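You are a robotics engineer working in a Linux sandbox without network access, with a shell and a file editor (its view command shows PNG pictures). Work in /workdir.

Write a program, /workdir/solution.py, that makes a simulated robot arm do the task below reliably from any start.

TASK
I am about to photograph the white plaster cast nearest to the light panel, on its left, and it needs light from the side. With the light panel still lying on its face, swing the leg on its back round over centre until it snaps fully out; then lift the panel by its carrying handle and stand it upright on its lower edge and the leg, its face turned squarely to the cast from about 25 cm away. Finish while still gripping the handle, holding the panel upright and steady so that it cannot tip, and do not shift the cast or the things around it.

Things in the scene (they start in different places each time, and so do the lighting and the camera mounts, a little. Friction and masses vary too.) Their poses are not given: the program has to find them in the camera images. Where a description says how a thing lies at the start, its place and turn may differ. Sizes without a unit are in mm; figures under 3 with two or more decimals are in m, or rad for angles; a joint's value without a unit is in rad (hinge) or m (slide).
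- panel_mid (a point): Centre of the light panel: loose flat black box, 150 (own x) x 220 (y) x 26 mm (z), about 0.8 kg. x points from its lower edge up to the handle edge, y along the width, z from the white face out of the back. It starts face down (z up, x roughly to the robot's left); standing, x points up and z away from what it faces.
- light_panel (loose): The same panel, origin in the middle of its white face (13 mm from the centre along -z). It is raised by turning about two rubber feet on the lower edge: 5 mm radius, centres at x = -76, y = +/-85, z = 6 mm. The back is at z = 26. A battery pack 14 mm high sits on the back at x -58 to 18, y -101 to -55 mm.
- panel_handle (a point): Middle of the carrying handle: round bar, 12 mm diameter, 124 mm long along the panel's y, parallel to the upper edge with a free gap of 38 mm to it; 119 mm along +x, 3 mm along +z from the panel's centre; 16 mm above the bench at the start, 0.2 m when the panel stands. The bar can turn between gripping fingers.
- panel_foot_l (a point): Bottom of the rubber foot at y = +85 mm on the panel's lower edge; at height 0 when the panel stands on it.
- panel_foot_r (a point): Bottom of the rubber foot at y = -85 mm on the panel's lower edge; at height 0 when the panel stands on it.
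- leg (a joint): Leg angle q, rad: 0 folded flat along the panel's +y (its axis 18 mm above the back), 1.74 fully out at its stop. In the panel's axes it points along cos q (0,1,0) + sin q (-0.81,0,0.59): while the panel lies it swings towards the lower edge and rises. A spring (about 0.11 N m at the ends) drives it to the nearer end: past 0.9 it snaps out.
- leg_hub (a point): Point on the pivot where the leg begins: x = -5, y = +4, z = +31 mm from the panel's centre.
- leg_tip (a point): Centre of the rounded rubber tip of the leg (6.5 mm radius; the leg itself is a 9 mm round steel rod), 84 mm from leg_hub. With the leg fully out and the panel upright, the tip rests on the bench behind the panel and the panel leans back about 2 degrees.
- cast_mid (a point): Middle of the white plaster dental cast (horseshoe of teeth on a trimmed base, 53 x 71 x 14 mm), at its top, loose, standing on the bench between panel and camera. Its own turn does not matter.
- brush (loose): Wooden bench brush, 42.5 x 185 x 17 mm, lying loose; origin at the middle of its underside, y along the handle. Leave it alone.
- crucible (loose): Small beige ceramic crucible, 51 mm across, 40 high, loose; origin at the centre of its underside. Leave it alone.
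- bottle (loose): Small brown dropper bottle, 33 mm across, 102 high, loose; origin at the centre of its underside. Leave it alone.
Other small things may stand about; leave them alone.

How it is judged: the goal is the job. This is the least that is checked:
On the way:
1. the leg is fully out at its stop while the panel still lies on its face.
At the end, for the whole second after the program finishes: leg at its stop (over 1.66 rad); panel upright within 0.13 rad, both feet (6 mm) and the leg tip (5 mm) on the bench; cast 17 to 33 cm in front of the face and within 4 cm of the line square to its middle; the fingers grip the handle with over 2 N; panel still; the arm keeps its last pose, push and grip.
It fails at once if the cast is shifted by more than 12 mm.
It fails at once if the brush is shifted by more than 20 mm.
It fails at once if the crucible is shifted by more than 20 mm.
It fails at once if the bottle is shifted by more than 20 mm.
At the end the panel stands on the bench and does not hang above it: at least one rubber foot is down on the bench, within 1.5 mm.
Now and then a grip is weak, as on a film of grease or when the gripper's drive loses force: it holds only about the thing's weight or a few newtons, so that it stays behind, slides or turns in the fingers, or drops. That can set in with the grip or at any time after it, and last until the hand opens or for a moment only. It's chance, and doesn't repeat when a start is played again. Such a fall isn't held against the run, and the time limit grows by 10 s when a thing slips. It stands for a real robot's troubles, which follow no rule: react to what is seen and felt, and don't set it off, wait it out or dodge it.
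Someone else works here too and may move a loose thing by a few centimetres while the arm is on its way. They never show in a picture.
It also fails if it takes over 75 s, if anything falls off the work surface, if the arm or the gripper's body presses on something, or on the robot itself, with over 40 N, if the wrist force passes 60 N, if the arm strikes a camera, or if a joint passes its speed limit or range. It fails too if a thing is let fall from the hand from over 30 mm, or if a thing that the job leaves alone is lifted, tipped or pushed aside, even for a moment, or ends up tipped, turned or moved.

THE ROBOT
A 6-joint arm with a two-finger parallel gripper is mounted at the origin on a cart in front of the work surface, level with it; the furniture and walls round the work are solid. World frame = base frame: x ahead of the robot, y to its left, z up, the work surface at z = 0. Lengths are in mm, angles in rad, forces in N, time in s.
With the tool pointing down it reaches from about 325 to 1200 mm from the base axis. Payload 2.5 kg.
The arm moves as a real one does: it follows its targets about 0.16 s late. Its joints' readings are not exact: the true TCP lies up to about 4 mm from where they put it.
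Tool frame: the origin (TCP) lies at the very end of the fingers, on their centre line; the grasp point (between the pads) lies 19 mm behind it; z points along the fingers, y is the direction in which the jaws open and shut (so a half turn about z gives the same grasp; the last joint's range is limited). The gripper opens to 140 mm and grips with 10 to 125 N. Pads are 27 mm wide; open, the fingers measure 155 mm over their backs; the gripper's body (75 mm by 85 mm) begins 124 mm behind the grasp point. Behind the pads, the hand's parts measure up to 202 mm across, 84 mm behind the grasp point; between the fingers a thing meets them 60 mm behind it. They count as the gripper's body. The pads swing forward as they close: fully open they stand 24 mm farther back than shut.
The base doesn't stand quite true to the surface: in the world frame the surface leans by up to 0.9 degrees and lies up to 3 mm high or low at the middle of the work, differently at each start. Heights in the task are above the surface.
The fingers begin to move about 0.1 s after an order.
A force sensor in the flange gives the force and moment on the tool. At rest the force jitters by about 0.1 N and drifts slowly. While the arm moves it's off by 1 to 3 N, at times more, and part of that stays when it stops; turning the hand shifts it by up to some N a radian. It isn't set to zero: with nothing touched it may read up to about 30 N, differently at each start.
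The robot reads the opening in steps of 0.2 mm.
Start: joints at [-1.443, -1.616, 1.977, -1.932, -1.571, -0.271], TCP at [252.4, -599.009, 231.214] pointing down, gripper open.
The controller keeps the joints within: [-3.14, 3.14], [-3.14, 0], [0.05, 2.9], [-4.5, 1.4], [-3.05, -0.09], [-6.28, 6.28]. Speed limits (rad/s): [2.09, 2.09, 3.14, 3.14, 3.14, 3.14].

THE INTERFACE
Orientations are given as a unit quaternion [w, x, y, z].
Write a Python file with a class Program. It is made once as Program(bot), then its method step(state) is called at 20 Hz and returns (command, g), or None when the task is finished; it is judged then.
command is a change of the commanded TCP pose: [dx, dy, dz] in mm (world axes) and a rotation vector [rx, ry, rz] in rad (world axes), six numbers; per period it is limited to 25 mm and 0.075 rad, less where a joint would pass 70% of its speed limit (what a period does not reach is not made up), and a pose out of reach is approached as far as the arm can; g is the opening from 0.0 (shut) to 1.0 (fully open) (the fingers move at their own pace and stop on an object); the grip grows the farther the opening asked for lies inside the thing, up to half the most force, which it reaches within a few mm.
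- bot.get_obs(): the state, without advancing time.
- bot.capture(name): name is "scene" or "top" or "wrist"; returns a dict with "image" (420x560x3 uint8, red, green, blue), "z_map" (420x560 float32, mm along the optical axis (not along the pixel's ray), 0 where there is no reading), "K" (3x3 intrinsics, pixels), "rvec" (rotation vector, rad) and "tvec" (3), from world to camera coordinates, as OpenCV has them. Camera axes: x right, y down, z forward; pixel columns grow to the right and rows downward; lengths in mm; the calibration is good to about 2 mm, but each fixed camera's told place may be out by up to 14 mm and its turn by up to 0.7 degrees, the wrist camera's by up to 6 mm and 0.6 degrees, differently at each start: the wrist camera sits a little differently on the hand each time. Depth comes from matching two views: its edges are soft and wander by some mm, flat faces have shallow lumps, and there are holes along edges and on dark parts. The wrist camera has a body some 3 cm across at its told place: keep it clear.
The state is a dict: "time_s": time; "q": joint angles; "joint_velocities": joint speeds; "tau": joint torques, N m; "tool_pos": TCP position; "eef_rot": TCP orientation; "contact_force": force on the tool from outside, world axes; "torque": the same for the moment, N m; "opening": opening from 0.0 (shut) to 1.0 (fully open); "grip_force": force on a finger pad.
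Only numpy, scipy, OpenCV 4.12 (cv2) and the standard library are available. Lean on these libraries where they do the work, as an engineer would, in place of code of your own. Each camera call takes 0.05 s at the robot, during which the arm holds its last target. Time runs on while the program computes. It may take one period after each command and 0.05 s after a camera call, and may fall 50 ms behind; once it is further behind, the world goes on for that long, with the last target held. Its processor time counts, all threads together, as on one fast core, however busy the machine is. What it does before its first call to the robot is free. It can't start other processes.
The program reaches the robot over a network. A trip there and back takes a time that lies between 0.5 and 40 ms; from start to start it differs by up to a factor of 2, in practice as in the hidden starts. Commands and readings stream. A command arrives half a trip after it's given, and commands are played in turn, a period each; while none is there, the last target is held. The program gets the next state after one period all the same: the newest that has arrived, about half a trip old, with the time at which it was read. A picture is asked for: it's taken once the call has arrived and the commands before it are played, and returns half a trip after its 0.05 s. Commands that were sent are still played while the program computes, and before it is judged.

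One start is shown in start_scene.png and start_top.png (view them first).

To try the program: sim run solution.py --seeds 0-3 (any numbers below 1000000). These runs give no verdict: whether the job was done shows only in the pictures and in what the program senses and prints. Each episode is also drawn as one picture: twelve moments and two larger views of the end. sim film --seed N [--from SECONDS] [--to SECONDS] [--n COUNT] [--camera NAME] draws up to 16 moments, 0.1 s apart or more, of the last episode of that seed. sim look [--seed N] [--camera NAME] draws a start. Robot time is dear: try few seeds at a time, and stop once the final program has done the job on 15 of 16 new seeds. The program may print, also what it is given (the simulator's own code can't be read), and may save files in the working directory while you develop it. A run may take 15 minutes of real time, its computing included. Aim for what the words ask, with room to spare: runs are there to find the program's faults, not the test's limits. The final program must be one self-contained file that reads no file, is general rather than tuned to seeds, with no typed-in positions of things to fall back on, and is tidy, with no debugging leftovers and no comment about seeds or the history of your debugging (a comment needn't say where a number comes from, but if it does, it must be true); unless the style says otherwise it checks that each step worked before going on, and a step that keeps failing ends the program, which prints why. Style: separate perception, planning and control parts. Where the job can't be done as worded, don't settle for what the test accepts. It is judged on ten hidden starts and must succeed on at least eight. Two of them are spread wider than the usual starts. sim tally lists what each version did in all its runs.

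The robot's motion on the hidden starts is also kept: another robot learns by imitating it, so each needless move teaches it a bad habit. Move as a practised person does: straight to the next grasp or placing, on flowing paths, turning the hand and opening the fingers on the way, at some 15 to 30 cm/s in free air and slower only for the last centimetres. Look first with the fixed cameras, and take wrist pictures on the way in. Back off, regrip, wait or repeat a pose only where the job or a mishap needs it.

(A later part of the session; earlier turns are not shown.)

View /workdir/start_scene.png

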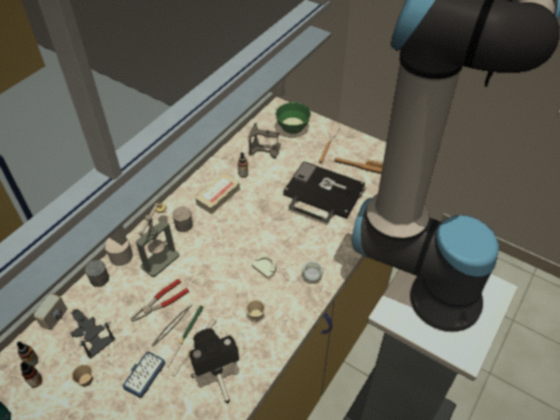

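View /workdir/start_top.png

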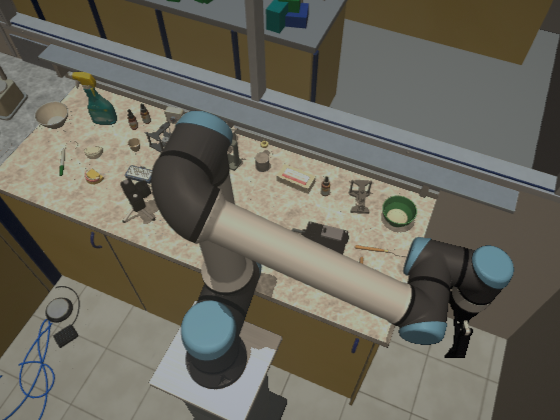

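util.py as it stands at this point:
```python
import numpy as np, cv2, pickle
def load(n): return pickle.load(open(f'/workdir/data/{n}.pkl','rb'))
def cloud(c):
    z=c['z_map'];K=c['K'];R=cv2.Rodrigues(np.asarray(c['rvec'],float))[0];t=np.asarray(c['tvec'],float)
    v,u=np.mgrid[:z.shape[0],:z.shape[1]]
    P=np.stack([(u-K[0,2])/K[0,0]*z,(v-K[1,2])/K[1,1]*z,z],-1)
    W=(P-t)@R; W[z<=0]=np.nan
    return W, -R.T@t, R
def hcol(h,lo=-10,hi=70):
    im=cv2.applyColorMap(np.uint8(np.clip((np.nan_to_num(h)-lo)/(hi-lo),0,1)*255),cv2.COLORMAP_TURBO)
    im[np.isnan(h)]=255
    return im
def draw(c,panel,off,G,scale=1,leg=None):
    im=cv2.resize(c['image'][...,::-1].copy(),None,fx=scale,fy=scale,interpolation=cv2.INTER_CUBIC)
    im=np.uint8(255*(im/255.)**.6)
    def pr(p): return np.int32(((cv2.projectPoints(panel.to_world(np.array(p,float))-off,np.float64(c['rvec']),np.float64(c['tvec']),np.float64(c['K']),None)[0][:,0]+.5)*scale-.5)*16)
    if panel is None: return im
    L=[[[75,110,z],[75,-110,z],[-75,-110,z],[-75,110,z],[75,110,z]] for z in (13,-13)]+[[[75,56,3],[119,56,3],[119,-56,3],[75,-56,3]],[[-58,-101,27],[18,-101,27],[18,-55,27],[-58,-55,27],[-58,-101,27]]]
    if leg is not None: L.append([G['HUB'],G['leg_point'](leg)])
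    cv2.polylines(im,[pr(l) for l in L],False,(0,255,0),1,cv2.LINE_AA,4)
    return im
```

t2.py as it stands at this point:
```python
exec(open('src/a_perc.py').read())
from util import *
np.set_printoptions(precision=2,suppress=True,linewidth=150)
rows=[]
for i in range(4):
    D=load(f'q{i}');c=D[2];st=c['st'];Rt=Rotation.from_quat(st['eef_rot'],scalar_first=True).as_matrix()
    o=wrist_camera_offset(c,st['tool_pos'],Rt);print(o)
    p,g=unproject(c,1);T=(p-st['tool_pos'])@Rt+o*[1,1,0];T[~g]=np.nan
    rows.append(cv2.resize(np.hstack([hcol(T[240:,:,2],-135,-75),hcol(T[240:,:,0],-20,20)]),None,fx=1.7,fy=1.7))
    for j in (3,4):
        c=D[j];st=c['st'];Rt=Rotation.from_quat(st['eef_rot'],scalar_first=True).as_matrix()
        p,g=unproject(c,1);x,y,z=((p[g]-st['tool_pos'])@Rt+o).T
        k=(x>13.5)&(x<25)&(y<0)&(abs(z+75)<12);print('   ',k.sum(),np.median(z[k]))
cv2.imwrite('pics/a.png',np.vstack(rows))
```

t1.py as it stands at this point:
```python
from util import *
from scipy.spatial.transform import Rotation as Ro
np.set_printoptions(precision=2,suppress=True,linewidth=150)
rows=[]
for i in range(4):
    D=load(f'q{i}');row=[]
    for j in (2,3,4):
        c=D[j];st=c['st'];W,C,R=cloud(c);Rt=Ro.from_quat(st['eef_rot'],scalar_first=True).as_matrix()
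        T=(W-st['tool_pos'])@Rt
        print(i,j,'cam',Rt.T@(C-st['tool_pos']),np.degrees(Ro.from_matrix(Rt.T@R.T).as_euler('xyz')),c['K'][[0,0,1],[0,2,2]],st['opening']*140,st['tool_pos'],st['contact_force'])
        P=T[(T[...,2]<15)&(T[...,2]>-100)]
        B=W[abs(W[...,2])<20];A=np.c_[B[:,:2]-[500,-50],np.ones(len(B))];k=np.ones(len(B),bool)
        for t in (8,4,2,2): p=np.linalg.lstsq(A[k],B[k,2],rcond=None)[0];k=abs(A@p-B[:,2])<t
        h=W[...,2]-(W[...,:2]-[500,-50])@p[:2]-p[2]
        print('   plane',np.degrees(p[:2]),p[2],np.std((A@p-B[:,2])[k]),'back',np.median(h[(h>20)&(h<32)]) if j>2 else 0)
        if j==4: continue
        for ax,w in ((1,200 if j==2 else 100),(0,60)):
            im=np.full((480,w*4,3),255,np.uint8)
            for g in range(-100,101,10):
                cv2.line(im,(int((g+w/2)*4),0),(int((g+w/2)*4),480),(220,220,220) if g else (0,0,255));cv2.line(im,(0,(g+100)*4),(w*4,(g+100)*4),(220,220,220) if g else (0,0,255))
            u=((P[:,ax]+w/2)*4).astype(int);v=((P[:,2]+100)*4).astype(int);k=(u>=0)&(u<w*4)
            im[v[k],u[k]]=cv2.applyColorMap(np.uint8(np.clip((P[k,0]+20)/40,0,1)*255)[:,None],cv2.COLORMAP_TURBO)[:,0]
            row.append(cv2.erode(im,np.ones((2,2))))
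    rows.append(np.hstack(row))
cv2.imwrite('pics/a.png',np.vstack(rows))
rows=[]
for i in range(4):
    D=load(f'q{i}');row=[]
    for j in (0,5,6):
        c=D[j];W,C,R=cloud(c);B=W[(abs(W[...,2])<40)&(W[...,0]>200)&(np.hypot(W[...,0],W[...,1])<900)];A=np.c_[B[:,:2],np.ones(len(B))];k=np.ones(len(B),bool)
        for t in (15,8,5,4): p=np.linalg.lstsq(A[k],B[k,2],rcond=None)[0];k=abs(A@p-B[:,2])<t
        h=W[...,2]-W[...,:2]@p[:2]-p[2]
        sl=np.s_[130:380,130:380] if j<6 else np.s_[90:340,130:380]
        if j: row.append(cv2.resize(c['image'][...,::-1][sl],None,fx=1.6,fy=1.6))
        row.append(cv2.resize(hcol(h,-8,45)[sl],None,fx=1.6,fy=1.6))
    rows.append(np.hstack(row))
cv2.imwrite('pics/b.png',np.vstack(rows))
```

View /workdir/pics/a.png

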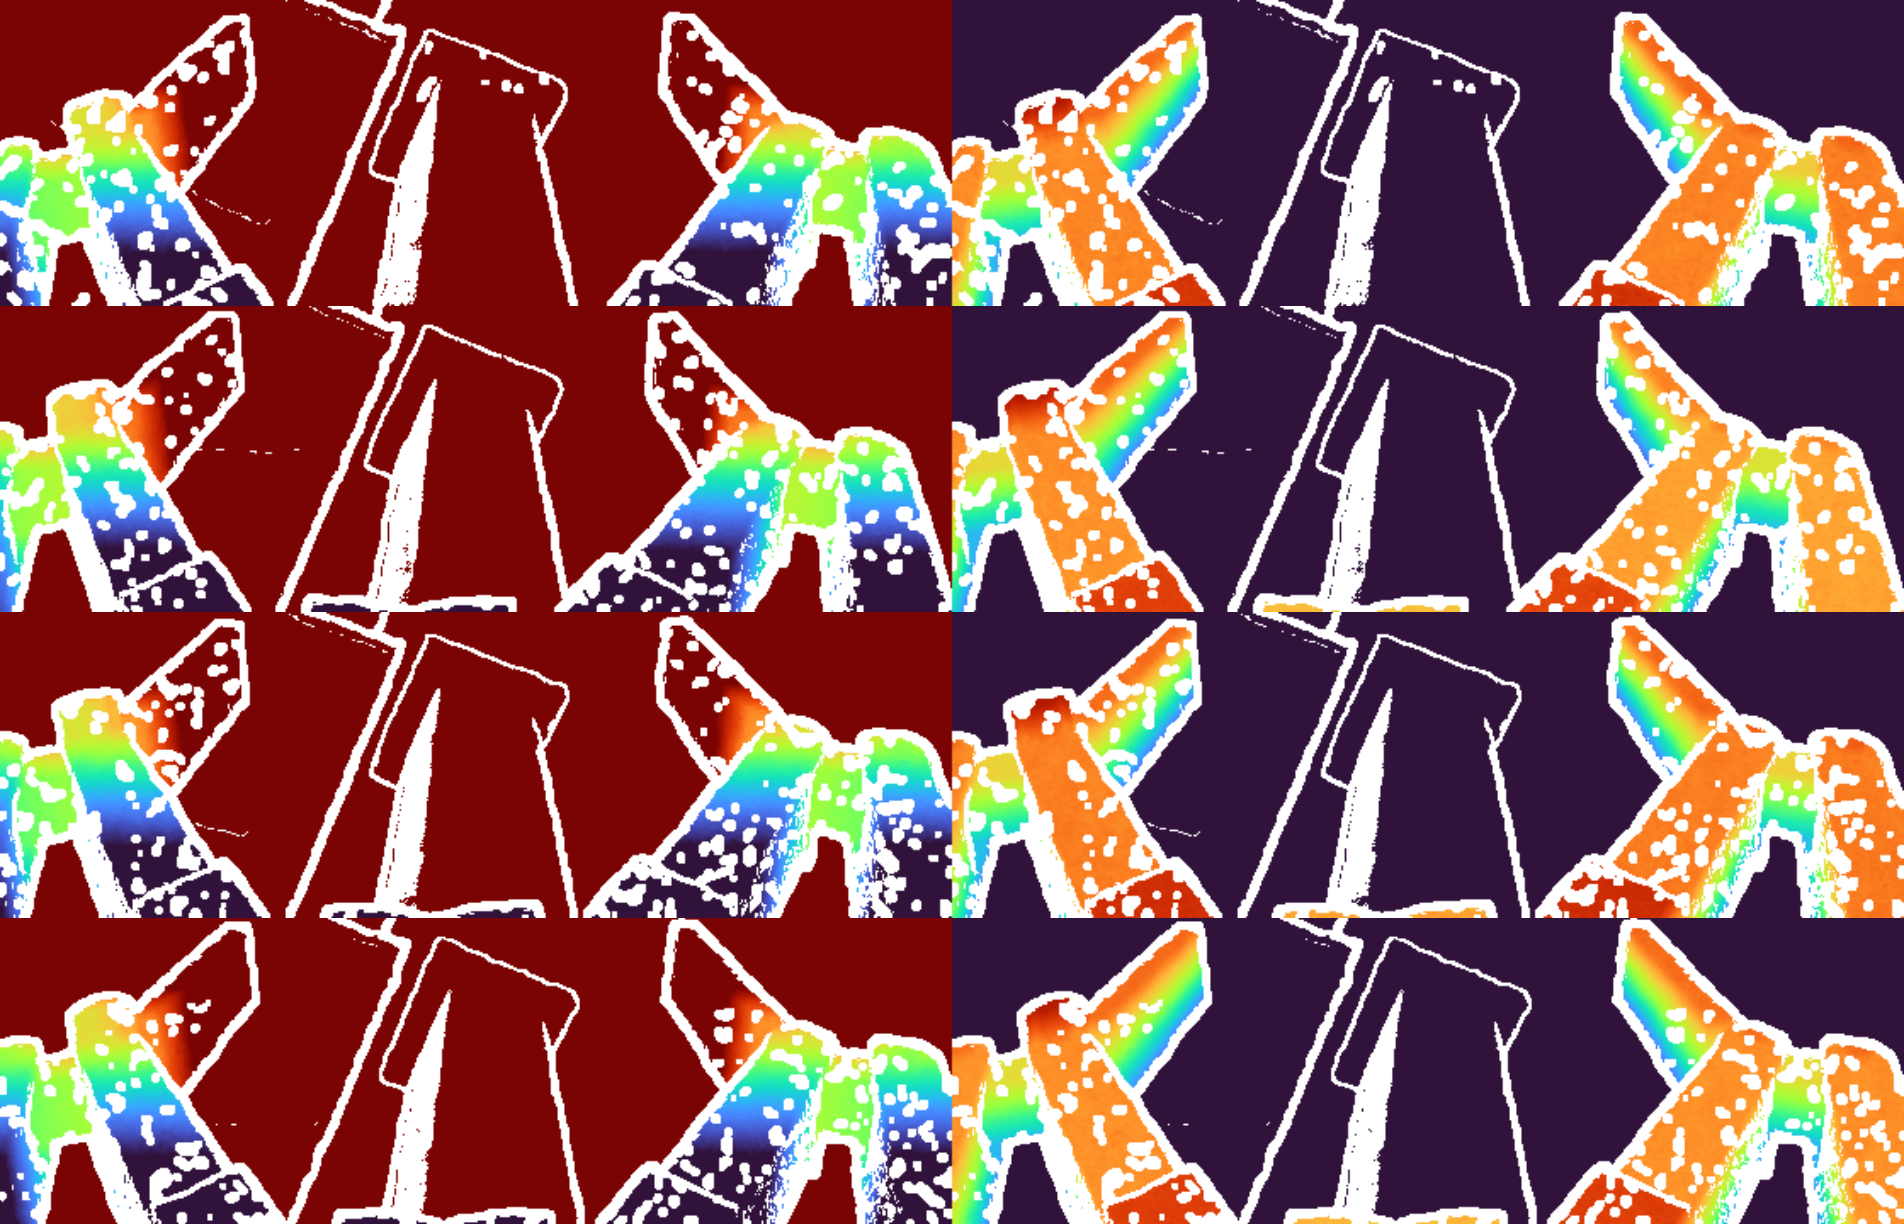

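```bash
cd /workdir; cat > probe.py <<'E'
import pickle, uuid
class Program:
    def __init__(s,bot): s.bot=bot
    def step(s,st):
        D=[]
        for n in ('scene','top','wrist'): c=s.bot.capture(n);c['name']=n;c['st']=st;D.append(c)
        u=uuid.uuid4().hex;pickle.dump(D,open(f'/workdir/data/{u}.pkl','wb'));print('ID',u)
E
cat > ren.py <<'E'
import sys,re,os
seed=None
for l in sys.stdin:
    m=re.match(r'seed (\d+):',l)
    if m: seed=m[1]
    m=re.search(r'ID (\w{32})',l)
    if m: os.replace(f'/workdir/data/{m[1]}.pkl',f'/workdir/data/{sys.argv[1]}{seed}.pkl')
    else: print(l,end='')
E
sim run probe.py --seeds 1-15 | python3 ren.py s | tail -3
cp data/q0.pkl data/s0.pkl; cp data/q1.pkl data/s19.pkl; cp data/q2.pkl data/s20.pkl
cat > t4.py <<'E'
L=[]
DBG=lambda *a:L.append(a)
exec(open('src/a_perc.py').read())
from util import *
ax=lambda st:Rotation.from_quat(st['eef_rot'],scalar_first=True).as_matrix()
ims=[]
for s in list(range(16))+[19,20]:
    D=load(f's{s}');c=D[0];st=c['st'];v=View(c,1,np.zeros(3),st['tool_pos'],ax(st))
    h=np.where(v.seen,v.relief,np.nan)[10:150,150:300]
    col=np.uint8(np.dstack([v.plan_view(v.colours[:,k]) for k in (2,1,0)]))[10:150,150:300]
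    ims.append(cv2.resize(np.hstack([hcol(h,-5,40),col]),None,fx=2.2,fy=2.2,interpolation=cv2.INTER_NEAREST))
cv2.imwrite('pics/a.png',np.vstack([np.hstack(ims[i:i+3]) for i in range(0,18,3)]))
rows=[]
for s in (0,9):
    c=load(f's{s}')[2];st=c['st'];p,g=unproject(c,1);P=(p[g]-st['tool_pos'])@ax(st);P=P[(P[:,2]<-70)&(P[:,2]>-160)&(abs(P[:,1])<120)]
    im=np.full((90*7,240*7,3),255,np.uint8)
    for k in range(0,240,10): cv2.line(im,(k*7,0),(k*7,999),(200,200,200));cv2.line(im,(0,k*7),(1999,k*7),(200,200,200));cv2.putText(im,str(k-120),(k*7,12),0,.4,0);cv2.putText(im,str(k-160),(840,k*7),0,.4,0)
    im[((P[:,2]+160)*7).astype(int),((P[:,1]+120)*7).astype(int)]=cv2.applyColorMap(np.uint8(np.clip((P[:,0]+20)/40,0,1)*255)[:,None],cv2.COLORMAP_TURBO)[:,0]
    rows.append(cv2.erode(im,np.ones((2,2))))
cv2.imwrite('pics/b.png',np.vstack(rows))
E
python3 t4.py
```

View /workdir/pics/a.png

View /workdir/pics/b.png

```text
  peaks (forces smoothed over 0.04 s; joint_speed as a share of its limit): {'wrist_N': 0.03, 'joint_speed': 0.0}
  printed:
15 run
```

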